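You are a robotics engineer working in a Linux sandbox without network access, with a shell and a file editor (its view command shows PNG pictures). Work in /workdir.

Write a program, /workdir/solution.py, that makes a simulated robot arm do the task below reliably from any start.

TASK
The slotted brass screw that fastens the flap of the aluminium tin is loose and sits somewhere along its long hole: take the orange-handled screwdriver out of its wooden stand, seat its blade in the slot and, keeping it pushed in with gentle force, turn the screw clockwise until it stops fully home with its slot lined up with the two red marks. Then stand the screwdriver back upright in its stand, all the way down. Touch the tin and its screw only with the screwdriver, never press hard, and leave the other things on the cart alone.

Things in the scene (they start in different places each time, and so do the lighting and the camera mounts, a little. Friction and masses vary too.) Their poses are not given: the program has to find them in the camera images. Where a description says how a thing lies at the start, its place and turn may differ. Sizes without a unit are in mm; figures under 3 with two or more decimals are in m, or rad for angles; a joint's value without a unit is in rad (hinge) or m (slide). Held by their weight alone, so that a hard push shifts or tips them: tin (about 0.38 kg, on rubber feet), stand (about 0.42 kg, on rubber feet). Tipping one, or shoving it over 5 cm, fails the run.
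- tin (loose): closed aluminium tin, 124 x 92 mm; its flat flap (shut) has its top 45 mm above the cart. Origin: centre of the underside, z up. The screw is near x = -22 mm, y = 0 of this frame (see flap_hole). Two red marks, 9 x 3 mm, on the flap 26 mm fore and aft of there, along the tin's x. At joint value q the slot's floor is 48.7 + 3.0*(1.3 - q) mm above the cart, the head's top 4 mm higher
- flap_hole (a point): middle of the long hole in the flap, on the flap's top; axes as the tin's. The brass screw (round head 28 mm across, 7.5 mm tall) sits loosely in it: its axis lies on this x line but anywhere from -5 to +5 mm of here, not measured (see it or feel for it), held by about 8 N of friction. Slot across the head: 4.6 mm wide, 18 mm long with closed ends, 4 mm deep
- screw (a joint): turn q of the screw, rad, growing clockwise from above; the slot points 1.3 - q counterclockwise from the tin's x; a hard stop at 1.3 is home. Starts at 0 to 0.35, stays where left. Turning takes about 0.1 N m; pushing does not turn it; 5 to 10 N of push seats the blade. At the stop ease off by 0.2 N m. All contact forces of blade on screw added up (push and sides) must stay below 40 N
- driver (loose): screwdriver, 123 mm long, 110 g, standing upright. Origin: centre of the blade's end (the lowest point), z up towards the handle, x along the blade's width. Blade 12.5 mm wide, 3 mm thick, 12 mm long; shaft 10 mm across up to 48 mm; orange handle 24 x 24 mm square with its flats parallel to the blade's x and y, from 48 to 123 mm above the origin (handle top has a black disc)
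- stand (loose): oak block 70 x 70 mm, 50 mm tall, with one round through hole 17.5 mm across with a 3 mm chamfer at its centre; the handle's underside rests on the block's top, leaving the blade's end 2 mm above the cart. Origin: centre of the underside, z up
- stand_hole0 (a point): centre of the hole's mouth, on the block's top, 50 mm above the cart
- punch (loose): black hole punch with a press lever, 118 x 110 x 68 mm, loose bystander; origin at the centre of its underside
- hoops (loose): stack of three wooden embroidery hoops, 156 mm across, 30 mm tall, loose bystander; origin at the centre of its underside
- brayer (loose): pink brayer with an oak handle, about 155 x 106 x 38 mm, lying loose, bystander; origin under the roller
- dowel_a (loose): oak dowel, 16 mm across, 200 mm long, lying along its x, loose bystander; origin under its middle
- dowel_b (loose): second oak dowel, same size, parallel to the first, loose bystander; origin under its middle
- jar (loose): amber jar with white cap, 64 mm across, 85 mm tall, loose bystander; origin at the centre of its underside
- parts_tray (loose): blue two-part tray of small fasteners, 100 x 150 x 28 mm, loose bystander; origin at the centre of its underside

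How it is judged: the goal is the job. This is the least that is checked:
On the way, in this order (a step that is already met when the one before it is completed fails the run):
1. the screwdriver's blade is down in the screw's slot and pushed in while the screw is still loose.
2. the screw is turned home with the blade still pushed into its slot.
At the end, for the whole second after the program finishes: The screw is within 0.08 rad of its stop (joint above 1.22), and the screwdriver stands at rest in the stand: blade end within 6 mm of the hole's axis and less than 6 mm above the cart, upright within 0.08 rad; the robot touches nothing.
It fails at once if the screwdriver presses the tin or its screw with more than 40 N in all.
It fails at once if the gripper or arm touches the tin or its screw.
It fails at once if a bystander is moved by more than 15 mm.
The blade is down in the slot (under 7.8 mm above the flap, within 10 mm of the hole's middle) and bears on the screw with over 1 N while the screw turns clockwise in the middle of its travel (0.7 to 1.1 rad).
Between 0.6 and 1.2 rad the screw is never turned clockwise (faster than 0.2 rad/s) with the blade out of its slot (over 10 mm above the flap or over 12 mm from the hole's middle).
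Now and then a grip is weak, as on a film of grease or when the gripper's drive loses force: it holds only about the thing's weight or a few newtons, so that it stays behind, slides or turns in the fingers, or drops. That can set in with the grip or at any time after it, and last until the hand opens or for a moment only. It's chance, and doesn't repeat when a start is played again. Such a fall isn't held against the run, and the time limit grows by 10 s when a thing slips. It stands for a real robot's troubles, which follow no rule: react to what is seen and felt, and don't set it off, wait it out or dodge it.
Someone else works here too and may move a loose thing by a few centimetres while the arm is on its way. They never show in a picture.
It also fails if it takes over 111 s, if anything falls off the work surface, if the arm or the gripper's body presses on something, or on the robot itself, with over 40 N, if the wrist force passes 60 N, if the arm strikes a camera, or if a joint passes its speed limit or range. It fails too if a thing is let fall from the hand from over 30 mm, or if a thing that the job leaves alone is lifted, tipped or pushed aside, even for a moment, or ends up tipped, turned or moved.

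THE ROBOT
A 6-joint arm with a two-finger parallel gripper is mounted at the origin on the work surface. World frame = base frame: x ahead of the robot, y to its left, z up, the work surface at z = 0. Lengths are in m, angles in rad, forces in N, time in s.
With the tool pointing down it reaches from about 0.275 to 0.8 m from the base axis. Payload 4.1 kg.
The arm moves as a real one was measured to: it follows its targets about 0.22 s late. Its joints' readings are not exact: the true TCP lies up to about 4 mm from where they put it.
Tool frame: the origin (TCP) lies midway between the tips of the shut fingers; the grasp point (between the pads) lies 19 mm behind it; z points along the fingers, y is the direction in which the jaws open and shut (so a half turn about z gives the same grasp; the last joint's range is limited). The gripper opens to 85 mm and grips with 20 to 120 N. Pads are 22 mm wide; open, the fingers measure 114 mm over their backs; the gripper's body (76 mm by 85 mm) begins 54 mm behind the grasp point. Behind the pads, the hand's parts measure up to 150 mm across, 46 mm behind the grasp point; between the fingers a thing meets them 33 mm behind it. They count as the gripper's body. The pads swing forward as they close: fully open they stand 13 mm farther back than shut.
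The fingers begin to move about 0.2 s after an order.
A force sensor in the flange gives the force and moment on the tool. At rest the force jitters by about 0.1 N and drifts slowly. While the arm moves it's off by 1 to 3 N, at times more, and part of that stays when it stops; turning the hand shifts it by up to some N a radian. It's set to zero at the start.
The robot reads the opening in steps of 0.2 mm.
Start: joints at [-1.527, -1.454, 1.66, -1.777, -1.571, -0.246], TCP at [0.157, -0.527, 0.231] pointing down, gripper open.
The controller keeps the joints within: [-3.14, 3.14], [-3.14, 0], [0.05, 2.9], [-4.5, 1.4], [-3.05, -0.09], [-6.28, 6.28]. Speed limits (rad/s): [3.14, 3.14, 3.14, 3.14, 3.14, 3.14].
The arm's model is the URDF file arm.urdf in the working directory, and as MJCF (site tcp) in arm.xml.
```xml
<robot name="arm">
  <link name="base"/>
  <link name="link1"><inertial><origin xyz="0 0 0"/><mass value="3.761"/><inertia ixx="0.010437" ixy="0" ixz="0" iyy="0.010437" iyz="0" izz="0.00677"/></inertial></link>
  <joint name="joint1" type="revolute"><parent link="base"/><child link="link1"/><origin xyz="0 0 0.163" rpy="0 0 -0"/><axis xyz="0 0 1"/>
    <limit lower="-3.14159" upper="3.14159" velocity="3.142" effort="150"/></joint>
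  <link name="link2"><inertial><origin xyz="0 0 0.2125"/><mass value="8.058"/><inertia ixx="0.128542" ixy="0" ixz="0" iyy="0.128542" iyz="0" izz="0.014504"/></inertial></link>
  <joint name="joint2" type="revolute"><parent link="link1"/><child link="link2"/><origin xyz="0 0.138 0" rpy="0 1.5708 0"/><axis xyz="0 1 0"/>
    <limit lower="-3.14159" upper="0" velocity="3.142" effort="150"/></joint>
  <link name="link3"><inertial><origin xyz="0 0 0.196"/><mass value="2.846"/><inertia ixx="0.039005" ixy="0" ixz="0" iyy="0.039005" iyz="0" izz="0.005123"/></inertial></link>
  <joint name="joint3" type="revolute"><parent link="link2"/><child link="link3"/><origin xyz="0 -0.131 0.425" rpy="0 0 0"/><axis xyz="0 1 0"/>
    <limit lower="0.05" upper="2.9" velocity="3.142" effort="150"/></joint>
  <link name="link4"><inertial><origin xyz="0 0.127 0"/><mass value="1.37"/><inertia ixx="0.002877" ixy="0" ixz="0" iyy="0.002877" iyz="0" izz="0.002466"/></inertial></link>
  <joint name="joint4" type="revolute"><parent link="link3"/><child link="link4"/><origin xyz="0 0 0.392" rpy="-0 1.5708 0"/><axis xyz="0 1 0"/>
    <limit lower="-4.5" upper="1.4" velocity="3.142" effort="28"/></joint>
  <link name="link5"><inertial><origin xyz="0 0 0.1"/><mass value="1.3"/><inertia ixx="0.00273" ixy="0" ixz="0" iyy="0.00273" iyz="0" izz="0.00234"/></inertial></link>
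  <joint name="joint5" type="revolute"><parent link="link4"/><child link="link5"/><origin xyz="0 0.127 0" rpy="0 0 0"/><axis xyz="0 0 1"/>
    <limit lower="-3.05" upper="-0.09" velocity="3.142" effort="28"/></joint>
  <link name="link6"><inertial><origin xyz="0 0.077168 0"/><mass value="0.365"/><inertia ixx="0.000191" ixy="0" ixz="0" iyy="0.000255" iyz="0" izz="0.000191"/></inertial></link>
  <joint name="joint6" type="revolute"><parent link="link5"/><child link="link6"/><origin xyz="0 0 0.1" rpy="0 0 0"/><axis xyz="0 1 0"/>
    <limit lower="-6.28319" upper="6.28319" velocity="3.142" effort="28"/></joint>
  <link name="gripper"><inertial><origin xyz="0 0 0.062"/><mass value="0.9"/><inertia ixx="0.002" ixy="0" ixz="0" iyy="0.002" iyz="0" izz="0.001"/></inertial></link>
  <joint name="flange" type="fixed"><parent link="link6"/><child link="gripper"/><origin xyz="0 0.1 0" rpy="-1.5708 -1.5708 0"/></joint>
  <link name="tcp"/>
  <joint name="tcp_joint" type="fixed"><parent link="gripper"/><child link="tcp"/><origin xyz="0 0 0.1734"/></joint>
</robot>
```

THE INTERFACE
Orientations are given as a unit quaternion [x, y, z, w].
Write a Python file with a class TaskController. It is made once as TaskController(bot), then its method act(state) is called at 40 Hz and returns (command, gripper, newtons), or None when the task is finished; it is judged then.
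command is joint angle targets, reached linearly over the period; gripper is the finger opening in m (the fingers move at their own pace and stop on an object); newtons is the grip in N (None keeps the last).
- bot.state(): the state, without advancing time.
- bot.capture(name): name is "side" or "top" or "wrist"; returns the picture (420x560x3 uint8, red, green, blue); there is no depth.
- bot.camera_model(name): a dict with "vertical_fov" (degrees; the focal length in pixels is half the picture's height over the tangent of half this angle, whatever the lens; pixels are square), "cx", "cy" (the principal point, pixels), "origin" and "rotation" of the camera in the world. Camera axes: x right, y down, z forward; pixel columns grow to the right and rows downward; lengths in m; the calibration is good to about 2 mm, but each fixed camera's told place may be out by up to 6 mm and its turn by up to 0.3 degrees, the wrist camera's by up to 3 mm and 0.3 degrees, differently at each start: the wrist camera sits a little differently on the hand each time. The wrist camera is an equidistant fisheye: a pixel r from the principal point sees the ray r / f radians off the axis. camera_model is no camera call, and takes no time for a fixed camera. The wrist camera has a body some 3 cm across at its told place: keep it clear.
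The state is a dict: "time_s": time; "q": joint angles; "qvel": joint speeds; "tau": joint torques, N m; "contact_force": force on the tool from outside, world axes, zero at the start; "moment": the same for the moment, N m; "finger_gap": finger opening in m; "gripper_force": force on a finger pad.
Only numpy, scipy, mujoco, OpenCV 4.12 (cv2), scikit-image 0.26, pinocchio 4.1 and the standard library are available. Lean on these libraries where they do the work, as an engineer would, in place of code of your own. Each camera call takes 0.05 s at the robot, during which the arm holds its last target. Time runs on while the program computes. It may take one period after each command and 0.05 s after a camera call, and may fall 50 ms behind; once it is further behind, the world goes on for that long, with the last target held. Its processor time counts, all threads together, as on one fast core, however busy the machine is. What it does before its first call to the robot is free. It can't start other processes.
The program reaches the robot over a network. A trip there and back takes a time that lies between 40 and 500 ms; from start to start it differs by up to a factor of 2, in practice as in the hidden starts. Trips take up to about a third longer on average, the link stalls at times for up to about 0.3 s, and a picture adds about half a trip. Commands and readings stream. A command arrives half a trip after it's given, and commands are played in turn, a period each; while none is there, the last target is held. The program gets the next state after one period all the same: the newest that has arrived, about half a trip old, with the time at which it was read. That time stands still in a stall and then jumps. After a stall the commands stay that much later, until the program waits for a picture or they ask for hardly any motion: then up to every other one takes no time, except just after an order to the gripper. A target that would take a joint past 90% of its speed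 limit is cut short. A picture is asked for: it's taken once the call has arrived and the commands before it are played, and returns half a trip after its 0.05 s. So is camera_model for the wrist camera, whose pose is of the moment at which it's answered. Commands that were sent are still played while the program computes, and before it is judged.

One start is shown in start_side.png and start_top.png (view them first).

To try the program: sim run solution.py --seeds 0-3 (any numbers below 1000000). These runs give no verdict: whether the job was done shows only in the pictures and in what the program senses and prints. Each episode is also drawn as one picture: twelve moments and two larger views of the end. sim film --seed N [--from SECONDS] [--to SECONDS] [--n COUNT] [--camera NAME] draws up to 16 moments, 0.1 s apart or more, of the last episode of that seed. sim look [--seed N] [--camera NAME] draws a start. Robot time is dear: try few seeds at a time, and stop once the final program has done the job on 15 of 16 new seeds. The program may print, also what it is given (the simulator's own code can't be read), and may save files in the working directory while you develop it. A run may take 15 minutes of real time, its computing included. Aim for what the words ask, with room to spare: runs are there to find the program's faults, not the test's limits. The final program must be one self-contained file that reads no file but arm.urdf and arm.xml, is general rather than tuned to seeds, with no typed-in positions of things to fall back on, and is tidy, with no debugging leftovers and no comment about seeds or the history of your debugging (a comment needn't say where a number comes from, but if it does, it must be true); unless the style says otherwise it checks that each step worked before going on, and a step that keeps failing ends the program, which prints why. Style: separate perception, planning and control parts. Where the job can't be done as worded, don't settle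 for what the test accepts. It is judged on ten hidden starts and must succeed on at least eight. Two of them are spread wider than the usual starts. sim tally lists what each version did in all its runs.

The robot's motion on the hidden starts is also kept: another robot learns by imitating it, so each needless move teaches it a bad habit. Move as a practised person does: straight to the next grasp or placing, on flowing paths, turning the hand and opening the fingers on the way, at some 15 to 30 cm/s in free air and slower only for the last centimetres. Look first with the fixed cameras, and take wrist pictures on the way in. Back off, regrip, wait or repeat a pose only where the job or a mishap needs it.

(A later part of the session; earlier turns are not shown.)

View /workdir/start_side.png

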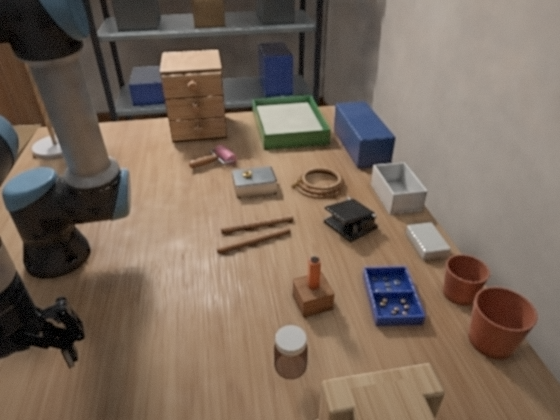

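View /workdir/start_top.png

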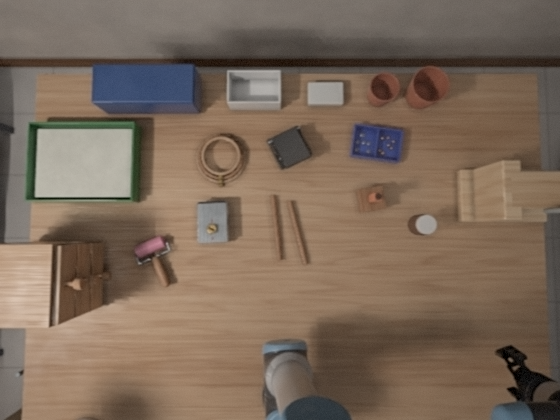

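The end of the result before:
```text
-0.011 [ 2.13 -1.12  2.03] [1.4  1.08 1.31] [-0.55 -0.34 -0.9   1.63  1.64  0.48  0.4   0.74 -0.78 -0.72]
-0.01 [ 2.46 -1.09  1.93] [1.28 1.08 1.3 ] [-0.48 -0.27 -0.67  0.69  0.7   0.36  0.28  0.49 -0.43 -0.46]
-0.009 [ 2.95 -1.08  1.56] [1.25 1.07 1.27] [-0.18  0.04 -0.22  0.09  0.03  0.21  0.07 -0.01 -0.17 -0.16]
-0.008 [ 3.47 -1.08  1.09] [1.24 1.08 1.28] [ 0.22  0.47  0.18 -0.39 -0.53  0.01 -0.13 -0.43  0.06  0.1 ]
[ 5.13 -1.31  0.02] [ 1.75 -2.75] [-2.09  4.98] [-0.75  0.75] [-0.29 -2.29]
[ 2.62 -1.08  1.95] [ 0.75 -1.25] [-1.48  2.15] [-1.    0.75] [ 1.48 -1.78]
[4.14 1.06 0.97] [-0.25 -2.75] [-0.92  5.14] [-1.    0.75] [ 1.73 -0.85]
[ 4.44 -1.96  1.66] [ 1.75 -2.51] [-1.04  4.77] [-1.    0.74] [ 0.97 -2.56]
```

```bash
cd /workdir; cat > solution.py <<'E'
"""Turn the tin's slotted screw home with the screwdriver, then stand the screwdriver back.

Three parts: perception (pictures -> poses), planning (kinematics and paths) and control
(the job, written as generators that yield once per command period).
"""
from collections import deque
from dataclasses import dataclass

import cv2
import mujoco
import numpy as np
from scipy.interpolate import BSpline
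from scipy.optimize import least_squares
from scipy.spatial.transform import Rotation

cv2.setNumThreads(1)

DT = 0.025
UP = np.array([0.0, 0.0, 1.0])

# Sizes of the things (m, rad).
TIN_SIZE = (0.124, 0.092)
FLAP_Z = 0.045
MARK_X = 0.026
SLOT_SIZE = (0.018, 0.0046)
SLOT_DEPTH = 0.004
SLOT_FLOOR_HOME = 0.0487
SCREW_LEAD = 0.003          # sinking per radian
SCREW_TRAVEL = 1.3
BLADE_PLAY = 0.13           # turn of the blade in the slot before it bears on the walls
STAND_Z = 0.050
TIP_REST_Z = 0.002          # the blade's end while the driver is in its stand
DISC_Z = 0.126              # the handle's black disc while the driver is in its stand


def rot_z(angle):
    return Rotation.from_rotvec([0.0, 0.0, angle]).as_matrix()


def rot_y(angle):
    return Rotation.from_rotvec([0.0, angle, 0.0]).as_matrix()


def pointing_down(yaw):
    return rot_z(yaw) @ np.diag([1.0, -1.0, -1.0])


def heading(yaw):
    return np.array([np.cos(yaw), np.sin(yaw), 0.0])


def yaw_of(rot):
    """Heading of a downward frame, read from its y axis, which stays level when it pitches."""
    return np.arctan2(rot[0, 1], -rot[1, 1])


def nearest(angle, reference, period):
    """The equivalent of an angle, modulo a period, that lies closest to the reference."""
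    return reference + (angle - reference + period / 2) % period - period / 2


def at_height(point, z):
    return np.array([point[0], point[1], z])


# =============================================================================================
# Perception
# =============================================================================================

@dataclass
class View:
    """A picture with the optics and the pose of its camera."""
    image: np.ndarray
    model: dict
    origin: np.ndarray
    rot: np.ndarray
    fisheye: bool

    def project(self, points):
        focal = self.image.shape[0] / 2 / np.tan(np.radians(self.model["vertical_fov"]) / 2)
        local = (points - self.origin) @ self.rot
        if self.fisheye:
            radius = np.maximum(np.hypot(local[..., 0], local[..., 1]), 1e-9)
            scale = np.arctan2(radius, local[..., 2]) / radius
        else:
            scale = 1 / local[..., 2]
        return focal * local[..., :2] * scale[..., None] + [self.model["cx"], self.model["cy"]]

    def sample(self, points, layer=None):
        """The picture, or a layer derived from it, at an array of points in space."""
        return read_pixels(self.image if layer is None else layer, self.project(points))

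    def placed(self, position, rot):
        """This view, given in some frame, as seen from outside, with that frame at a pose."""
        return View(self.image, self.model, position + rot @ self.origin, rot @ self.rot,
                    self.fisheye)


@dataclass
class Screw:
    centre: np.ndarray      # middle of the slot's mouth
    slot_yaw: float
    marks_yaw: float

    @property
    def remaining(self):
        """Clockwise turn that is left until the slot lines up with the marks."""
        return nearest(self.slot_yaw - self.marks_yaw, SCREW_TRAVEL / 2, np.pi)


@dataclass
class Hold:
    """The driver in the tool frame: its blade's end, and its turn between the pads."""
    tip: np.ndarray
    pitch: float = 0.0


def read_pixels(layer, pixels):
    flat = pixels.reshape(-1, pixels.shape[-2], 2).astype(np.float32)
    values = cv2.remap(layer, flat, None, cv2.INTER_LINEAR, borderMode=cv2.BORDER_REPLICATE)
    return values.reshape(pixels.shape[:-1] + layer.shape[2:])


def level_grid(xs, ys, z):
    x, y = np.meshgrid(xs, ys)
    return np.stack([x, y, np.full_like(x, z)], axis=-1)


def level_patch(centre, half, step):
    offsets = np.arange(-half, half + step / 2, step)
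    return level_grid(centre[0] + offsets, centre[1] + offsets, centre[2])


def tones(image):
    """Redness, warmth (red over blue) and lightness; as logarithms, so shade matters little."""
    log = np.log(image.astype(np.float32) + 8)
    return log[..., 0] - log[..., 1], log[..., 0] - log[..., 2], log.mean(axis=-1)


def blur(layer, sigma):
    return cv2.GaussianBlur(layer, (0, 0), sigma)


def ring_mean(layer, inner, outer):
    """Mean over a ring round every cell; the radii are in cells."""
    distance = np.hypot(*np.mgrid[-outer:outer + 1, -outer:outer + 1])
    ring = ((distance >= inner) & (distance <= outer)).astype(np.float32)
    return cv2.filter2D(layer, -1, ring / ring.sum())


def peak(score, points):
    index = np.unravel_index(score.argmax(), score.shape)
    return points[index], score[index]


def edge_profiles(layer, ends, offsets):
    """Contrast across picture segments, shifted sideways by each offset; and their normals."""
    along = ends[..., 1, :] - ends[..., 0, :]
    normals = along[..., ::-1] * [1, -1] / np.linalg.norm(along, axis=-1, keepdims=True)
    line = ends[..., :1, :] + np.linspace(0, 1, 10)[:, None] * along[..., None, :]
    sides = [read_pixels(layer, line[..., None, :, :]
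                         + (offsets + side)[:, None, None] * normals[..., None, None, :])
             for side in (-0.9, 0.9)]
    return np.linalg.norm((sides[1] - sides[0]).mean(axis=-2), axis=-1), normals


def fit_edges(view, layer, outline, guess, spread, reaches):
    """Adjust the parameters of outline(), a set of segments in space, to the picture's edges.

    The spread says how far each parameter is expected to stray from the guess. Each round
    looks for the edges within one of the reaches (pixels). Returns the parameters and each
    segment's miss in pixels.
    """
    params = np.array(guess, float)
    for reach in reaches:
        ends = view.project(outline(params))
        offsets = np.arange(-reach, reach + 0.1, 0.25)
        contrast, normals = edge_profiles(layer, ends, offsets)
        best = contrast.max(axis=1, keepdims=True)
        crest = np.clip(contrast - 0.75 * best, 0, None) + 1e-9
        crest *= np.abs(offsets - offsets[contrast.argmax(axis=1), None]) < 1.6
        found = ends.mean(axis=1) + (crest @ offsets / crest.sum(axis=1))[:, None] * normals
        trust = np.minimum(best[:, 0] / 40, 1)

        def misses(p):
            return ((view.project(outline(p)).mean(axis=1) - found) * normals).sum(axis=1)

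        params = least_squares(lambda p: np.r_[trust * misses(p), 0.3 * (p - guess) / spread],
                               params, loss="soft_l1", f_scale=0.4, x_scale=spread, ftol=1e-3).x
    return params, misses(params)


# ---- Fixed cameras: where things are, roughly ----

CART_STEP = 0.003


def cart_grid(z):
    return level_grid(np.arange(0.2, 0.85, CART_STEP), np.arange(-0.55, 0.55, CART_STEP), z)


def locate_tin(top):
    """The screw's place and the tin's yaw: a grey rectangle of its size with a brass spot."""
    points = cart_grid(FLAP_Z)
    _, warmth, light = tones(top.sample(points))
    grey = (warmth < 0.5 * np.median(warmth)) & (warmth > -0.4) & (light > np.median(light) - 0.7)
    grey = cv2.morphologyEx(grey.astype(np.uint8), cv2.MORPH_OPEN, np.ones((3, 3)))
    best, best_score = None, -0.2
    for contour in cv2.findContours(grey, cv2.RETR_EXTERNAL, cv2.CHAIN_APPROX_SIMPLE)[0]:
        _, size, angle = cv2.minAreaRect(contour)
        misfit = np.abs(np.sort(size)[::-1] * CART_STEP - TIN_SIZE).sum()
        if misfit > 0.06:
            continue
        inside = cv2.fillConvexPoly(np.zeros_like(grey), cv2.convexHull(contour), 1)
        spot, brass = peak(blur(warmth, 2) * cv2.erode(inside, np.ones((9, 9))), points)
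        if brass - 10 * misfit > best_score:
            best_score = brass - 10 * misfit
            best = spot, np.radians(angle + 90 * (size[0] < size[1]))
    return best


def locate_driver(top, side):
    """The standing driver: a dark dot on a reddish block from above, an orange post from aside."""
    points = cart_grid(DISC_Z)
    redness, _, light = tones(top.sample(points))
    dot = np.clip(blur(light, 4) - blur(light, 1.2), 0, None)
    block = cv2.morphologyEx(blur(redness, 3), cv2.MORPH_TOPHAT, np.ones((35, 35)))
    narrow = cv2.morphologyEx(blur(tones(side.image)[0], 1), cv2.MORPH_TOPHAT, np.ones((1, 21)))
    post = np.min([side.sample(cart_grid(z), narrow) for z in (0.075, 0.09, 0.105)], axis=0)
    in_reach = np.hypot(points[..., 0], points[..., 1]) < 0.8
    spot, score = peak(dot * block * cv2.dilate(post, np.ones((5, 5))) * in_reach, points)
    return spot if score > 0.002 else None


# ---- Wrist camera, in the tool frame: its own mount and the driver in the fingers ----

def measure_mount_shift(view):
    """How far the wrist camera sits from its told place, from the outline of the open pads."""
    half, z = 0.010, -0.0145
    segments = []
    for y in (-0.0427, 0.0427):
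        segments += [[(0.007, y, z), (0, y, z)], [(0, y, z), (-0.008, y, z)],
                     [(half, 1.05 * y, z), (half, 1.14 * y, z)],
                     [(-half, y, z - 0.003), (-half, y, z - 0.015)],
                     [(-half, y, z - 0.015), (-half, y, z - 0.027)]]
    shift, misses = fit_edges(view, view.image.astype(np.float32), lambda s: segments - s,
                              np.zeros(3), np.full(3, 0.004), (12, 5, 2))
    return shift if np.median(np.abs(misses)) < 0.6 else np.zeros(3)


def grazing_point(centre, radius, eye, side):
    """Where a line of sight touches a circle, in the plane."""
    to_eye = eye - centre
    angle = np.arctan2(to_eye[1], to_eye[0]) + side * np.arccos(radius / np.hypot(*to_eye))
    return centre + radius * np.array([np.cos(angle), np.sin(angle)])


def held_outline(params, camera):
    """The edges of the held driver that the fingers leave in sight; params: tip and pitch."""
    tip, rot = params[:3], rot_y(params[3])
    eye = (camera - tip) @ rot
    bevel, core, foot = 0.0025, 0.0091, -0.0509
    left = grazing_point(np.array([core, -core]), bevel, eye[:2], -1)
    right = grazing_point(np.array([core, foot]), bevel, eye[1:], 1)
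    fx, fz = grazing_point(np.array([core + 0.0004, foot + 0.0004]), bevel, eye[::2], 1)
    shaft = [grazing_point(np.zeros(2), 0.0048, eye[:2], side) for side in (-1, 1)]
    segments = [[(*left, -0.052), (*left, -0.064)], [(*left, -0.064), (*left, -0.076)],
                [(0.002, *right), (0.008, *right)], [(-0.004, *right), (0.002, *right)],
                [(fx, 0.008, fz), (fx, 0.003, fz)], [(fx, -0.003, fz), (fx, -0.008, fz)],
                [(*shaft[0], -0.013), (*shaft[0], -0.022)],
                [(*shaft[1], -0.012), (*shaft[1], -0.017)]]
    for angle in np.radians([-75, -50, -25, 0, 25, 50, 160, 185]):
        z = -0.1235 if angle < np.pi / 2 else -0.1255
        segments.append([(0.0097 * np.cos(a), 0.0097 * np.sin(a), z)
                         for a in (angle - 0.12, angle + 0.12)])
    return np.array(segments) @ rot.T + tip


def colour_edges(image):
    """A layer in which changes of hue count for more than highlights do."""
    red, green, blue = cv2.split(image.astype(np.float32))
    return cv2.merge([3 * (red - green), 2 * (green - blue), (red + green + blue) / 6])


def measure_hold(view, expected):
    """The driver's pose in the fingers."""
    params, misses = fit_edges(view, colour_edges(view.image),
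                               lambda p: held_outline(p, view.origin),
                               np.r_[expected.tip, expected.pitch],
                               np.array([0.004, 0.004, 0.004, 0.01]), (8, 4, 2))
    print("hold", params * 1e3, np.median(np.abs(misses)))
    return Hold(params[:3], params[3])


# ---- Wrist camera, in the world: handle, screw and the stand's hole ----

def measure_handle(view, near):
    """The standing driver's disc and the yaw of its handle's flats, or None."""
    points = level_patch(at_height(near, DISC_Z), 0.08, 0.001)
    redness = tones(view.sample(points))[0]
    centre, score = peak(ring_mean(redness, 11, 13) - ring_mean(np.abs(redness), 0, 9), points)
    print("handle", score)
    if score < 0.12:
        return None
    points = level_patch(centre, 0.016, 0.0004)
    red = np.log(view.sample(points)[..., 0].astype(np.float32) + 8)
    middle = np.s_[30:-30, 30:-30]
    centre, _ = peak((ring_mean(red, 25, 28) - ring_mean(red, 20, 23))[middle], points[middle])

    yaws = np.radians(np.arange(0, 90, 1.5))
    angles = yaws[:, None] + np.arange(4) * np.pi / 2
    out = np.stack([np.cos(angles), np.sin(angles), np.zeros_like(angles)], axis=-1)
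    along = np.roll(out, -1, axis=1)
    facing = out @ (view.origin - centre) > 0.012
    layer = np.log(view.image.astype(np.float32) + 8)

    def evidence(start, end):
        ends = view.project(np.stack([start, end], axis=-2))
        return np.sqrt(edge_profiles(layer, ends, np.linspace(-1, 1, 5))[0].max(axis=-1))

    def rim(z):
        middle = at_height(centre, z) + 0.0117 * out
        return evidence(middle - 0.009 * along, middle + 0.009 * along)

    corner = 0.0112 * (out + along)
    upright = evidence(at_height(centre, 0.06) + corner, at_height(centre, 0.114) + corner)
    score = (rim(0.122).sum(axis=1) + 2 * (rim(0.051) * facing).sum(axis=1) / facing.sum(axis=1)
             + (upright * (facing ^ np.roll(facing, -1, axis=1))).sum(axis=1))
    return centre, yaws[score.argmax()]


def find_screw_head(view, near):
    """The middle of the brass head on the grey flap, or None."""
    points = level_patch(near, 0.08, 0.001)
    warmth = tones(view.sample(points))[1]
    centre, score = peak(ring_mean(warmth, 0, 13) - ring_mean(np.abs(warmth), 17, 22), points)
    print("head", score)
    return centre if score > 0.25 else None


def measure_marks(view, head):
    """The yaw of the line through the two red marks and the flap's height, or None."""
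    red, green, blue = cv2.split(view.image.astype(np.float32))
    layer = red - green - 1.5 * np.clip(green - blue, 0, None)
    yaws = np.arange(0, np.pi, 0.02)
    axes = np.stack([np.cos(yaws), np.sin(yaws), np.zeros_like(yaws)], axis=-1)
    reach = np.arange(0.018, 0.035, 0.001)[:, None]
    rays = [view.sample(at_height(head, FLAP_Z) + side * reach * axes[:, None], layer).mean(axis=1)
            for side in (-1, 1)]
    axis, _ = peak(np.minimum(*rays), axes)
    marks = []
    for side in (-1, 1):
        points = level_patch(at_height(head, FLAP_Z) + side * MARK_X * axis, 0.013, 0.0003)
        values = view.sample(points, layer)
        values = (values - np.median(values)) * (np.abs((points - head) @ np.cross(UP, axis)) < 0.006)
        if values.max() < 15:
            return None
        weights = np.clip(values / values.max(), 0.3, 0.7) - 0.3
        marks.append(np.average(points.reshape(-1, 3), axis=0, weights=weights.ravel()))
    span = marks[1] - marks[0]
    depth = (view.origin[2] - FLAP_Z) * 2 * MARK_X / np.linalg.norm(span)
    flap_z = view.origin[2] - depth
    return (np.arctan2(span[1], span[0]), flap_z) if abs(flap_z - FLAP_Z) < 0.015 else None


def measure_slot(view, head):
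    """The middle and the yaw of the dark slot, in the level plane through head, or None."""
    points = level_patch(head, 0.013, 0.0003)
    light = view.sample(points).mean(axis=-1)
    on_head = np.linalg.norm(points - head, axis=-1) < 0.0115
    dark = on_head & (light < 0.55 * np.percentile(light[on_head], 65))
    count, labels, stats, _ = cv2.connectedComponentsWithStats(dark.astype(np.uint8))
    if count < 2:
        return None
    cells = points[labels == 1 + stats[1:, cv2.CC_STAT_AREA].argmax()]
    if len(cells) < 300:
        return None
    axis = np.linalg.eigh(np.cov(cells[:, :2].T))[1][:, 1]
    x, y = SLOT_SIZE[0] / 2, SLOT_SIZE[1] / 2
    segments = np.array([segment for s in (-1, 1) for segment in (
        [(-0.007, s * y, 0), (-0.001, s * y, 0)], [(0.001, s * y, 0), (0.007, s * y, 0)],
        [(s * x, -0.001, 0), (s * x, 0.001, 0)])])
    params, misses = fit_edges(view, view.image.astype(np.float32),
                               lambda p: segments @ rot_z(p[2]).T + at_height(p, head[2]),
                               np.r_[cells.mean(axis=0)[:2], np.arctan2(axis[1], axis[0])],
                               np.array([0.002, 0.002, 0.2]), (2.5, 1.5))
    print("slot", misses)
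    if np.median(np.abs(misses)) > 0.8:
        return None
    return at_height(params, head[2]), params[2]


def along_sight(view, point, z):
    """The point at another height on the same line of sight."""
    return view.origin + (point - view.origin) * (z - view.origin[2]) / (point[2] - view.origin[2])


def measure_screw(view, near):
    """The slot's pose and the marks' direction, or None. The marks' spacing gives the depth."""
    head = find_screw_head(view, near)
    marks = None if head is None else measure_marks(view, head)
    slot = None if marks is None else measure_slot(view, head)
    if slot is None:
        return None
    screw = Screw(slot[0], slot[1], marks[0])
    z = marks[1] - FLAP_Z + SLOT_FLOOR_HOME + SLOT_DEPTH + SCREW_LEAD * screw.remaining
    screw.centre = along_sight(view, screw.centre, z)
    print("screw", screw, screw.remaining, marks[1])
    return screw


def measure_hole(view, near):
    """The middle of the stand's hole: a dark disc in a reddish block. None if it is not seen."""
    points = level_patch(at_height(near, STAND_Z - 0.002), 0.09, 0.001)
    redness, _, light = tones(view.sample(points))
    block = ring_mean(np.clip(redness, 0, 0.3), 14, 32) - ring_mean(np.clip(redness, 0, 0.3), 52, 58)
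    hole = ring_mean(light, 11, 14) - ring_mean(light, 0, 8)
    rim = ring_mean(light ** 2, 13, 24) - ring_mean(light, 13, 24) ** 2
    centre, score = peak(np.clip(block, 0, None) * (hole - np.sqrt(np.abs(rim))), points)
    print("hole", centre, score, near)
    return at_height(centre, STAND_Z) if score > 0.003 else None


# =============================================================================================
# Planning
# =============================================================================================

class Arm:
    """Kinematics and stiffness of the arm."""
    JOINT_STIFFNESS = np.array([6200, 6200, 6200, 1160, 1160, 1160])    # N m / rad, measured

    def __init__(self):
        self.model = mujoco.MjModel.from_xml_path("arm.xml")
        self.data = mujoco.MjData(self.model)

    def pose(self, q):
        self.data.qpos[:] = q
        mujoco.mj_kinematics(self.model, self.data)
        return self.data.site("tcp").xpos.copy(), self.data.site("tcp").xmat.reshape(3, 3).copy()

    def jacobian(self, q, point):
        self.pose(q)
        mujoco.mj_comPos(self.model, self.data)
        jacobian = np.zeros((6, 6))
        mujoco.mj_jac(self.model, self.data, jacobian[:3], jacobian[3:], point,
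                      self.model.body("gripper").id)
        return jacobian

    def joints(self, position, rot, start):
        """The joint angles near start that put the tool at the pose, or None."""
        q = np.array(start)
        for _ in range(30):
            now, now_rot = self.pose(q)
            error = np.r_[position - now, Rotation.from_matrix(rot @ now_rot.T).as_rotvec()]
            if np.abs(error).max() < 1e-6:
                low, high = self.model.jnt_range.T
                return q if np.all((q > low + 0.02) & (q < high - 0.02)) else None
            q += np.clip(np.linalg.solve(self.jacobian(q, now), error), -0.3, 0.3)
        return None

    def compliance(self, q, point):
        """How far a point on the tool gives way per newton (3 x 3)."""
        linear = self.jacobian(q, point)[:3]
        return linear / self.JOINT_STIFFNESS @ linear.T


def smoothstep(u):
    u = np.clip(u, 0, 1)
    return u * u * (3 - 2 * u)


def plan_path(points, start_rot, end_rot, speed, turning):
    """Tool poses, one per period, on a curve from the first point to the last.

    The points in between round the curve off. The hand turns during the share of the
    time given by turning.
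    """
    degree = min(3, len(points) - 1)
    knots = np.r_[[0] * degree, np.linspace(0, 1, len(points) - degree + 1), [1] * degree]
    curve = BSpline(knots, np.array(points), degree)(np.linspace(0, 1, 400))
    lengths = np.r_[0, np.cumsum(np.linalg.norm(np.diff(curve, axis=0), axis=1) + 1e-12)]
    turn = Rotation.from_matrix(end_rot @ start_rot.T).as_rotvec()
    ramp = np.clip(np.sqrt(lengths[-1] / 0.45), 0.15, 0.5)
    duration = max(lengths[-1] / speed + ramp, 2 * ramp,
                   np.linalg.norm(turn) / 1.1 / (turning[1] - turning[0]))
    times = np.arange(DT / 2, duration, DT)
    progress = np.cumsum(smoothstep(times / ramp) * smoothstep((times[-1] + DT / 2 - times) / ramp))
    distances = progress / progress[-1] * lengths[-1]
    positions = np.stack([np.interp(distances, lengths, axis) for axis in curve.T], axis=-1)
    shares = smoothstep((times / times[-1] - turning[0]) / (turning[1] - turning[0]))
    return zip(positions, Rotation.from_rotvec(shares[:, None] * turn).as_matrix() @ start_rot)


def tool_pose(hold, tip, yaw):
    """The tool pose that holds the driver upright with its blade's end at tip."""
    rot = pointing_down(yaw) @ rot_y(-hold.pitch)
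    return tip - rot @ hold.tip, rot


# =============================================================================================
# Control
# =============================================================================================

FREE_SPEED = 0.28
OPEN, READY = 0.085, 0.055  # finger openings: wide, and on the way to the handle
GRIP = 60.0
GRASP_Z = 0.082             # TCP height that takes the handle deep between the pads
LOOK_Z = 0.17               # TCP height for the wrist picture of the standing driver
CARRY_Z = 0.10              # height of the blade's end over the tin and the stand
PUSH = 6.5
SENSOR_TO_TCP = 0.273
CONTACT_GIVE = np.diag([1e-4, 1e-4, 5e-5])      # m / N of grip and contact together


class Failure(Exception):
    """The job cannot go on."""


class Robot:
    """Motion, touch and cameras. Every motion is a generator that yields once per period."""

    def __init__(self, bot):
        self.bot = bot
        self.arm = Arm()
        self.fixed_models = {name: bot.camera_model(name) for name in ("top", "side")}
        self.wrist_model = bot.camera_model("wrist")
        self.state = bot.state()
        self.history = deque([self.state], maxlen=8)
        self.q = np.array(self.state["q"])
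        self.position, self.rot = self.arm.pose(self.q)
        self.opening = OPEN
        self.zero = np.zeros(6)
        self.mount = self.rot.T @ (self.wrist_model["origin"] - self.position)
        self.mount_rot = self.rot.T @ Rotation.from_quat(self.wrist_model["rotation"]).as_matrix()

    def update(self, state):
        if state["time_s"] > self.state["time_s"]:
            self.history.append(state)
        self.state = state

    def measured_pose(self):
        return self.arm.pose(self.state["q"])

    def measured_point(self, offset):
        position, rot = self.measured_pose()
        return position + rot @ offset

    def wrench(self, samples):
        recent = list(self.history)[-samples:]
        return np.mean([np.r_[s["contact_force"], s["moment"]] for s in recent], axis=0)

    def tare(self):
        self.zero = self.wrench(8)

    def tip_force(self, hold):
        """Force on the blade; sideways it is taken from the moment, which drifts less."""
        wrench = self.wrench(2) - self.zero
        lever = SENSOR_TO_TCP + hold.tip[2]
        return np.array([-wrench[4] / lever, wrench[3] / lever, wrench[2]])

    def twist(self):
        """Torque of the last joint, clockwise from above."""
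        return np.mean([s["tau"][5] for s in list(self.history)[-2:]])

    def fixed_view(self, name):
        model = self.fixed_models[name]
        return View(self.bot.capture(name), model, np.array(model["origin"]),
                    Rotation.from_quat(model["rotation"]).as_matrix(), False)

    def hand_view(self):
        """A wrist picture in the tool frame."""
        image = self.bot.capture("wrist")
        self.update(self.bot.state())
        return View(image, self.wrist_model, self.mount, self.mount_rot, True)

    def look(self):
        """A wrist picture once the arm has caught up: in the tool frame and in the world."""
        yield from self.wait(0.35)
        for _ in range(3):
            view = self.hand_view()
            if np.linalg.norm(self.measured_pose()[0] - self.position) < 0.0005:
                break
        return view, view.placed(*self.measured_pose())

    def step(self, position, rot):
        q = self.arm.joints(position, rot, self.q)
        if q is None:
            raise Failure(f"the pose at {np.round(position, 3)} is out of reach")
        self.q, self.position, self.rot = q, position, rot
        yield

    def wait(self, seconds):
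        for _ in range(round(seconds / DT)):
            yield from self.step(self.position, self.rot)

    def move(self, position, rot, via=(), speed=FREE_SPEED, turning=(0, 1)):
        for pose in plan_path([self.position, *via, position], self.rot, rot, speed, turning):
            yield from self.step(*pose)

    def feel_down(self, hold, force, lowest):
        """Lower the driver until it bears the force; False if its end gets down to lowest.

        The target never leads the measured position by much, which bounds the force
        however late the readings are.
        """
        while self.tip_force(hold)[2] < force:
            if self.measured_point(hold.tip)[2] < lowest:
                return False
            z = max(self.position[2] - 0.004 * DT, self.measured_pose()[0][2] - 0.0016)
            yield from self.step(at_height(self.position, min(z, self.position[2])), self.rot)
        return True


class Press:
    """Keeps the blade pushed on the screw, free of side force, while the hand turns.

    Position and force of the same reading tell where the blade would rest unloaded; the
    target is set beyond that place by what arm and contact give under the wanted push.
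    """

    def __init__(self, robot, hold):
        self.robot, self.hold = robot, hold
        self.start_yaw = yaw_of(robot.rot)
        tip = robot.measured_point(hold.tip)
        self.give = (robot.arm.compliance(robot.q, tip) + CONTACT_GIVE) @ UP
        self.rest = self.unloaded_tip()

    def sinking(self, yaw):
        return SCREW_LEAD * max(self.start_yaw - yaw - BLADE_PLAY, 0) * UP

    def measured_yaw(self):
        return nearest(yaw_of(self.robot.measured_pose()[1]), self.start_yaw, 2 * np.pi)

    def unloaded_tip(self):
        robot = self.robot
        return (robot.measured_point(self.hold.tip) + CONTACT_GIVE @ robot.tip_force(self.hold)
                + self.sinking(self.measured_yaw()))

    def step(self, yaw, push=PUSH):
        self.rest += 0.25 * (self.unloaded_tip() - self.rest)
        tip = self.rest - self.sinking(yaw) - push * self.give
        yield from self.robot.step(*tool_pose(self.hold, tip, yaw))


class Job:
    """The steps of the task and their checks."""

    def __init__(self, robot):
        self.robot = robot
        self.stand = self.screw_place = self.tin_yaw = self.hold = None

    def run(self):
        self.survey()
        yield from self.take_driver()
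        yield from self.drive_screw()
        yield from self.return_driver()

    def survey(self):
        robot = self.robot
        top, side = robot.fixed_view("top"), robot.fixed_view("side")
        robot.mount = robot.mount + measure_mount_shift(robot.hand_view())
        tin, self.stand = locate_tin(top), locate_driver(top, side)
        if tin is None or self.stand is None:
            raise Failure("the tin or the screwdriver is not in sight")
        self.screw_place, self.tin_yaw = at_height(tin[0], 0.056), tin[1]

    def take_driver(self):
        robot = self.robot
        yield from robot.move(at_height(self.stand, LOOK_Z), pointing_down(0))
        _, view = yield from robot.look()
        self.stand, yaw = measure_handle(view, self.stand)
        yaw = nearest(yaw, 0, np.pi / 2)
        robot.opening = READY
        yield from robot.move(at_height(self.stand, GRASP_Z), pointing_down(yaw), speed=0.15,
                              via=[at_height(self.stand, 0.15)], turning=(0, 0.7))
        yield from robot.wait(0.1)
        robot.opening = 0.0
        while robot.state["gripper_force"] < 30:
            yield from robot.wait(DT)
        self.hold = Hold(np.array([0, 0, GRASP_Z - TIP_REST_Z]))
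        yield from robot.move(*tool_pose(self.hold, at_height(self.stand, CARRY_Z), yaw))
        self.hold = measure_hold(robot.hand_view(), self.hold)

    def drive_screw(self):
        robot = self.robot
        yaw = nearest(self.tin_yaw + 1.125, yaw_of(robot.rot), np.pi)
        yield from robot.move(*tool_pose(self.hold, at_height(self.screw_place, CARRY_Z)
                                         - 0.008 * heading(yaw), yaw))
        hand, view = yield from robot.look()
        robot.tare()
        hold = self.hold = measure_hold(hand, self.hold)
        screw = measure_screw(view, self.screw_place)
        yaw = nearest(screw.slot_yaw, yaw, np.pi)
        position, rot = tool_pose(hold, screw.centre + 0.004 * UP, yaw)
        yield from robot.move(position, rot, via=[position + 0.02 * UP], turning=(0, 0.8))
        yield from robot.feel_down(hold, 3, screw.centre[2] - 0.02)
        press = Press(robot, hold)
        print("depth", (screw.centre - press.rest) * 1e3, press.rest)
        home = yaw - screw.remaining - BLADE_PLAY
        for _ in range(12):
            yield from press.step(yaw)
        rate = 0
        while yaw > home - 0.1:
            rate = min(rate + 0.8 * DT, 0.45, np.sqrt(0.03 ** 2 + 1.0 * max(yaw - home - 0.05, 0)))
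            yaw -= rate * DT
            yield from press.step(yaw)
            if yaw < home + 0.045 and press.measured_yaw() < home + 0.06 and robot.twist() > 0.15:
                break
        print("stop", press.measured_yaw() - home, yaw - home, robot.twist(), "HOME", home)
        yaw = press.measured_yaw()
        for share in np.linspace(0, 1, 12):
            yield from press.step(yaw + 0.06 * smoothstep(share), PUSH * (1 - share))
        yield from robot.move(*tool_pose(hold, at_height(press.rest, CARRY_Z), yaw + 0.06))
        hand, view = yield from robot.look()
        self.hold = measure_hold(hand, self.hold)
        slot = measure_slot(view, find_screw_head(view, screw.centre - 0.0035 * UP))
        print("left", nearest(slot[1] - screw.marks_yaw, 0, np.pi))

    def return_driver(self):
        robot = self.robot
        yaw = yaw_of(robot.rot)
        yield from robot.move(*tool_pose(self.hold, at_height(self.stand, CARRY_Z)
                                         - 0.012 * heading(yaw), yaw))
        hand, view = yield from robot.look()
        robot.tare()
        hold = self.hold = measure_hold(hand, self.hold)
        self.stand = measure_hole(view, self.stand)
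        position, rot = tool_pose(hold, at_height(self.stand, TIP_REST_Z + 0.004), yaw)
        yield from robot.move(position, rot, speed=0.12,
                              via=[position + 0.085 * UP, position + 0.06 * UP])
        yield from robot.feel_down(hold, 2, -0.015)
        print("down", robot.measured_point(hold.tip), robot.tip_force(hold))
        robot.opening = READY
        while robot.state["finger_gap"] < 0.035:
            yield from robot.wait(DT)
        yield from robot.move(at_height(robot.position, LOOK_Z), rot)
        _, view = yield from robot.look()
        print(measure_handle(view, self.stand))


class TaskController:
    def __init__(self, bot):
        self.robot = Robot(bot)
        self.steps = Job(self.robot).run()

    def act(self, state):
        self.robot.update(state)
        try:
            next(self.steps)
        except StopIteration:
            return None
        except Failure as failure:
            print(f"Giving up: {failure}")
            return None
        return self.robot.q, self.robot.opening, GRIP
E
cat > dev/wrap.py <<'E'

import pickle as _pk, traceback as _tb, hashlib as _h
np.set_printoptions(precision=4,suppress=True,linewidth=170)
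_TC=TaskController
class _Bot:
    def __init__(s,b): s.b=b; s.pics=[]
    def state(s): return s.b.state()
    def camera_model(s,n): return s.b.camera_model(n)
    def capture(s,n):
        im=s.b.capture(n); s.pics.append((n,im,s.b.state())); return im
class TaskController:
    def __init__(s,bot):
        s.b=_Bot(bot); s.c=_TC(s.b); s.log=[]
        s.id=_h.md5(np.array(s.c.robot.fixed_models['top']['origin']).tobytes()).hexdigest()[:4]; print('ID',s.id)
    def act(s,st):
        try: r=s.c.act(st)
        except Exception: print(_tb.format_exc()); r=None
        ro=s.c.robot; g=s.c.steps; names=[]
        while g is not None and hasattr(g,'gi_code'): names.append(g.gi_code.co_name); g=g.gi_yieldfrom
        s.log.append(dict(st,cmd=ro.q.copy(),open=ro.opening,zero=ro.zero,where=names))
        if r is None or len(s.log)%400==0:
            _pk.dump(dict(log=s.log,pics=s.b.pics,fixed=ro.fixed_models,wrist=ro.wrist_model,mount=ro.mount,mount_rot=ro.mount_rot),open(f'data/r_{s.id}.pkl','wb'))
        return r
E
cat > dev/go.sh <<'E'
cd /workdir; cat solution.py dev/wrap.py $2 > dev/run.py; sim run dev/run.py --seeds $1 2>&1 | grep -v 'drawn, picture' | tee -a data/runs.txt
E
cat > dev/t5.py <<'E'
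import sys,pickle,glob,time; sys.path.insert(0,'.')
from solution import *
np.set_printoptions(precision=4,suppress=True,linewidth=190)
arm=Arm()
for f in sorted(glob.glob('data/p2*')):
    d=pickle.load(open(f,'rb'))
    for tag,img,m,st in d['pics']:
        p,R=arm.pose(st['q']); h=View(img,m,R.T@(m['origin']-p),R.T@Rotation.from_quat(m['rotation']).as_matrix(),True); t=time.time()
        if tag=='d': sh=measure_mount_shift(h); print('shift',sh)
        h.origin=h.origin+sh; v=h.placed(p,R)
        if tag=='d': print(measure_handle(v,p))
        if tag in 'tb': measure_hold(h,Hold(np.array([0,0,.08])))
        if tag=='t': measure_screw(v,at_height(p,.056))
        if tag=='b': measure_hole(v,p)
    print()
E
python3 dev/t5.py
```

```text
shift [ 0.001  -0.0007 -0.0049]
handle 0.26942614
(array([0.664, 0.103, 0.126]), np.float64(1.1257373675363425))
hold [-0.0902  0.5456 77.2921 13.4436] 0.08699657143992284
head 0.4538321
slot [ 0.0733  0.0388 -0.0671 -0.0754 -0.0362  0.0442]
screw Screw(centre=array([ 0.4602, -0.0704,  0.0619]), slot_yaw=np.float64(0.8226845840365768), marks_yaw=np.float64(2.9744076788002425)) 0.9898695588261273 0.051262817485610734
hold [ 0.1806  0.5767 77.0829 13.2712] 0.18916444069261124
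hole [0.6649 0.1025 0.048 ] 0.053975124 [0.6649 0.1015 0.1749]

shift [ 0.0016 -0.001  -0.0034]
handle 0.24112588
(array([ 0.5526, -0.0754,  0.126 ]), np.float64(0.15707963267948966))
hold [ 0.3649 -0.4878 79.8202  7.0951] 0.3108837778751765
head 0.4207713
slot [ 0.0812  0.1018 -0.4038 -0.0805 -0.1025  0.4287]
screw Screw(centre=array([0.4921, 0.1206, 0.0597]), slot_yaw=np.float64(-2.5093305622096764), marks_yaw=np.float64(2.816555866346765)) 0.9572988786231442 0.04912261528489015
hold [ 0.6813 -0.5628 79.7415  9.0703] 0.2840972899920121
hole [ 0.5542 -0.0764  0.048 ] 0.024907703 [ 0.5522 -0.0764  0.1749]

shift [ 0.0019 -0.0019  0.0011]
handle 0.24503523
(array([ 0.6435, -0.133 ,  0.126 ]), np.float64(1.0471975511965976))
hold [ 0.9997 -0.3174 79.3244 11.2384] 0.19650580052087363
head 0.4837095
slot [ 0.1014  0.0592 -0.8132 -0.1006 -0.0598  0.7193]
screw Screw(centre=array([0.4549, 0.1069, 0.0611]), slot_yaw=np.float64(0.9189108758761367), marks_yaw=np.float64(3.0532020549797516)) 1.0073014744861783 0.050345563752789424
hold [ 1.2425 -0.4806 79.4874 14.1619] 0.4017435071966574
hole [ 0.6439 -0.1347  0.048 ] 0.064284034 [ 0.6409 -0.1347  0.1748]

shift [ 0.002  -0.0002 -0.0005]
handle 0.24099615
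(array([0.5126, 0.2356, 0.126 ]), np.float64(1.2304571226560024))
hold [ 1.4011 -0.3639 81.8537  0.694 ] 0.12198927670895195
head 0.4594164
slot [ 0.1941  0.2037 -0.8152 -0.1899 -0.2082  0.7072]
screw Screw(centre=array([ 0.4754, -0.1723,  0.0605]), slot_yaw=np.float64(0.9262842578196407), marks_yaw=np.float64(2.9338284481770023)) 1.1340484632324315 0.04936203242812465
hold [ 0.8031 -0.6034 82.6863  1.0154] 0.20801653901617184
hole [0.5119 0.2365 0.048 ] 0.026475562 [0.5109 0.2355 0.1749]
```

```bash
cd /workdir; sed -i 's/    flap_z = view.origin\[2\] - depth/    flap_z = view.origin[2] - depth - 0.0038/' solution.py; bash dev/go.sh 8-11
```

```text
seed 8: ran (10.97 s, 0.05 s of it while the program computed)
  peaks (forces smoothed over 0.04 s; joint_speed as a share of its limit): {'wrist_N': 2.91, 'joint_speed': 0.51}; upsets: ['tin was moved 16 mm at 9.0 s']
  printed:
    ID ced5
    handle 0.23967537
    hold [-0.5341 -0.5155 80.5833  7.7055] 0.1090312196506342
    hold [-0.0288 -0.5655 80.748  12.7628] 0.1256841634154147
    head 0.32065985
    Traceback (most recent call last):
      File "/workdir/dev/run.py", line 771, in act
        try: r=s.c.act(st)
               ~~~~~~~^^^^
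      File "/workdir/dev/run.py", line 749, in act
        next(self.steps)
        ~~~~^^^^^^^^^^^^
      File "/workdir/dev/run.py", line 655, in run
        yield from self.drive_screw()
      File "/workdir/dev/run.py", line 693, in drive_screw
        yaw = nearest(screw.slot_yaw, yaw, np.pi)
                      ^^^^^^^^^^^^^^
    AttributeError: 'NoneType' object has no attribute 'slot_yaw'
seed 9: ran (34.53 s, 0.05 s of it while the program computed)
  peaks (forces smoothed over 0.04 s; joint_speed as a share of its limit): {'wrist_N': 24.62, 'joint_speed': 0.45}; upsets: ['tin was moved 22 mm at 10.6 s']
  printed:
    ID ab4e
    handle 0.15496072
    hold [ 0.5379 -0.2255 79.5146 11.256 ] 0.19560338201390623
    hold [ 0.4064 -0.3641 79.8758 12.6017] 0.09209313853317666
    head 0.32088065
    slot [ 0.1518  0.1515 -0.2266 -0.1555 -0.152   0.1806]
    screw Screw(centre=array([ 0.5879, -0.2115,  0.0548]), slot_yaw=np.float64(1.1827003529007596), marks_yaw=np.float64(0.2310139116809702)) 0.9516864412197892 0.04425222265778048
    depth [ 0.0839 -0.0676  2.6737] [ 0.5878 -0.2115  0.0521]
    stop -0.08290246306383142 -0.10018519288971438 0.07177909406453037 HOME 0.10101391168097063
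    hold [ 0.4615 -0.3663 79.8009 12.2224] 0.15872356411544258
    head 0.36489615
    slot [ 0.1031  0.1134 -0.2202 -0.1022 -0.1138  0.2296]
    left 0.01591594345013503
    hold [ 0.3558 -0.3494 80.097  13.5756] 0.14113036547070645
    hole [0.486  0.2148 0.048 ] 0.03242984 [0.484  0.2148 0.126 ]
    down [0.486  0.2148 0.0022] [-0.3731 -0.3985  2.5879]
    handle 0.1590583
    (array([0.4866, 0.2148, 0.126 ]), np.float64(0.07853981633974483))
seed 10: ran (43.4 s, 0.1 s of it while the program computed)
  peaks (forces smoothed over 0.04 s; joint_speed as a share of its limit): {'wrist_N': 2.65, 'joint_speed': 0.18}
  printed:
    ID 4bf7
    handle 0.27818477
    hold [ -8.486   -3.9928 104.0877  21.5648] 1.263075155881201
    hold [-19.6023  -3.2222 106.814  -53.6158] 1.0596503210066286
    head 0.49978778
    slot [-0.0047  0.0335 -0.1435  0.0066 -0.036   0.1494]
    screw Screw(centre=array([0.4379, 0.1063, 0.0562]), slot_yaw=np.float64(-2.403479395284914), marks_yaw=np.float64(2.868651992235109)) 1.0110539196595627 0.04545073762485416
    depth [ 0.0075  0.043  20.1109] [0.4378 0.1063 0.0361]
    stop -0.08567670969318752 -0.10071002132682916 0.009842091085940181 HOME -0.40294066135468365
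    hold [ -27.0917   -3.6478  107.5126 -109.3796] 1.4161744572116333
    head 0.5034315
    slot [-0.0739  0.0066 -0.6068  0.0732 -0.0061  0.5793]
    left 1.0033484528166179
    hold [ -28.772    -4.8324  108.9848 -114.3847] 1.232825424850041
    hole [ 0.739 -0.112  0.048] 0.008966808 [ 0.649 -0.202  0.126]
    down [ 0.739 -0.112 -0.015] [-0.1688  0.1811  0.508 ]
    handle 0.09338418
    None
seed 11: ran (32.72 s, 0.06 s of it while the program computed)
  peaks (forces smoothed over 0.04 s; joint_speed as a share of its limit): {'wrist_N': 17.25, 'joint_speed': 0.18}
  printed:
    ID 9bc2
    handle 0.2713209
    hold [-0.3953 -0.5217 80.7683  8.4795] 0.16143606288440474
    hold [-0.545  -0.5848 80.8968  8.2544] 0.19802433326696905
    head 0.46385884
    slot [ 0.0475  0.0174 -0.1091 -0.0484 -0.0164  0.1051]
    screw Screw(centre=array([0.5106, 0.1334, 0.0545]), slot_yaw=np.float64(0.8791392585507425), marks_yaw=np.float64(2.770908294648155)) 1.2498236174923805 0.04309935958998071
    depth [ 0.1975 -0.2083  2.6577] [0.5104 0.1336 0.0519]
    stop -0.08703922339069103 -0.10057095329179266 0.0720190229038539 HOME -0.500684358941638
    hold [-0.2797 -0.4874 80.7083  9.3757] 0.14993245198869926
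    head 0.47394565
    slot [-0.1484 -0.1527 -0.3808  0.1524  0.148   0.406 ]
    left 0.027233510501355696
    hold [-0.5262 -0.4364 80.8411  7.9975] 0.23375628080718003
    hole [ 0.6336 -0.1374  0.048 ] 0.072466046 [ 0.6326 -0.1364  0.126 ]
    down [ 0.6335 -0.1374  0.0015] [-0.5886  0.4304  2.5715]
    handle 0.2602989
    (array([ 0.6342, -0.1384,  0.126 ]), np.float64(1.0210176124166828))
4 run
```

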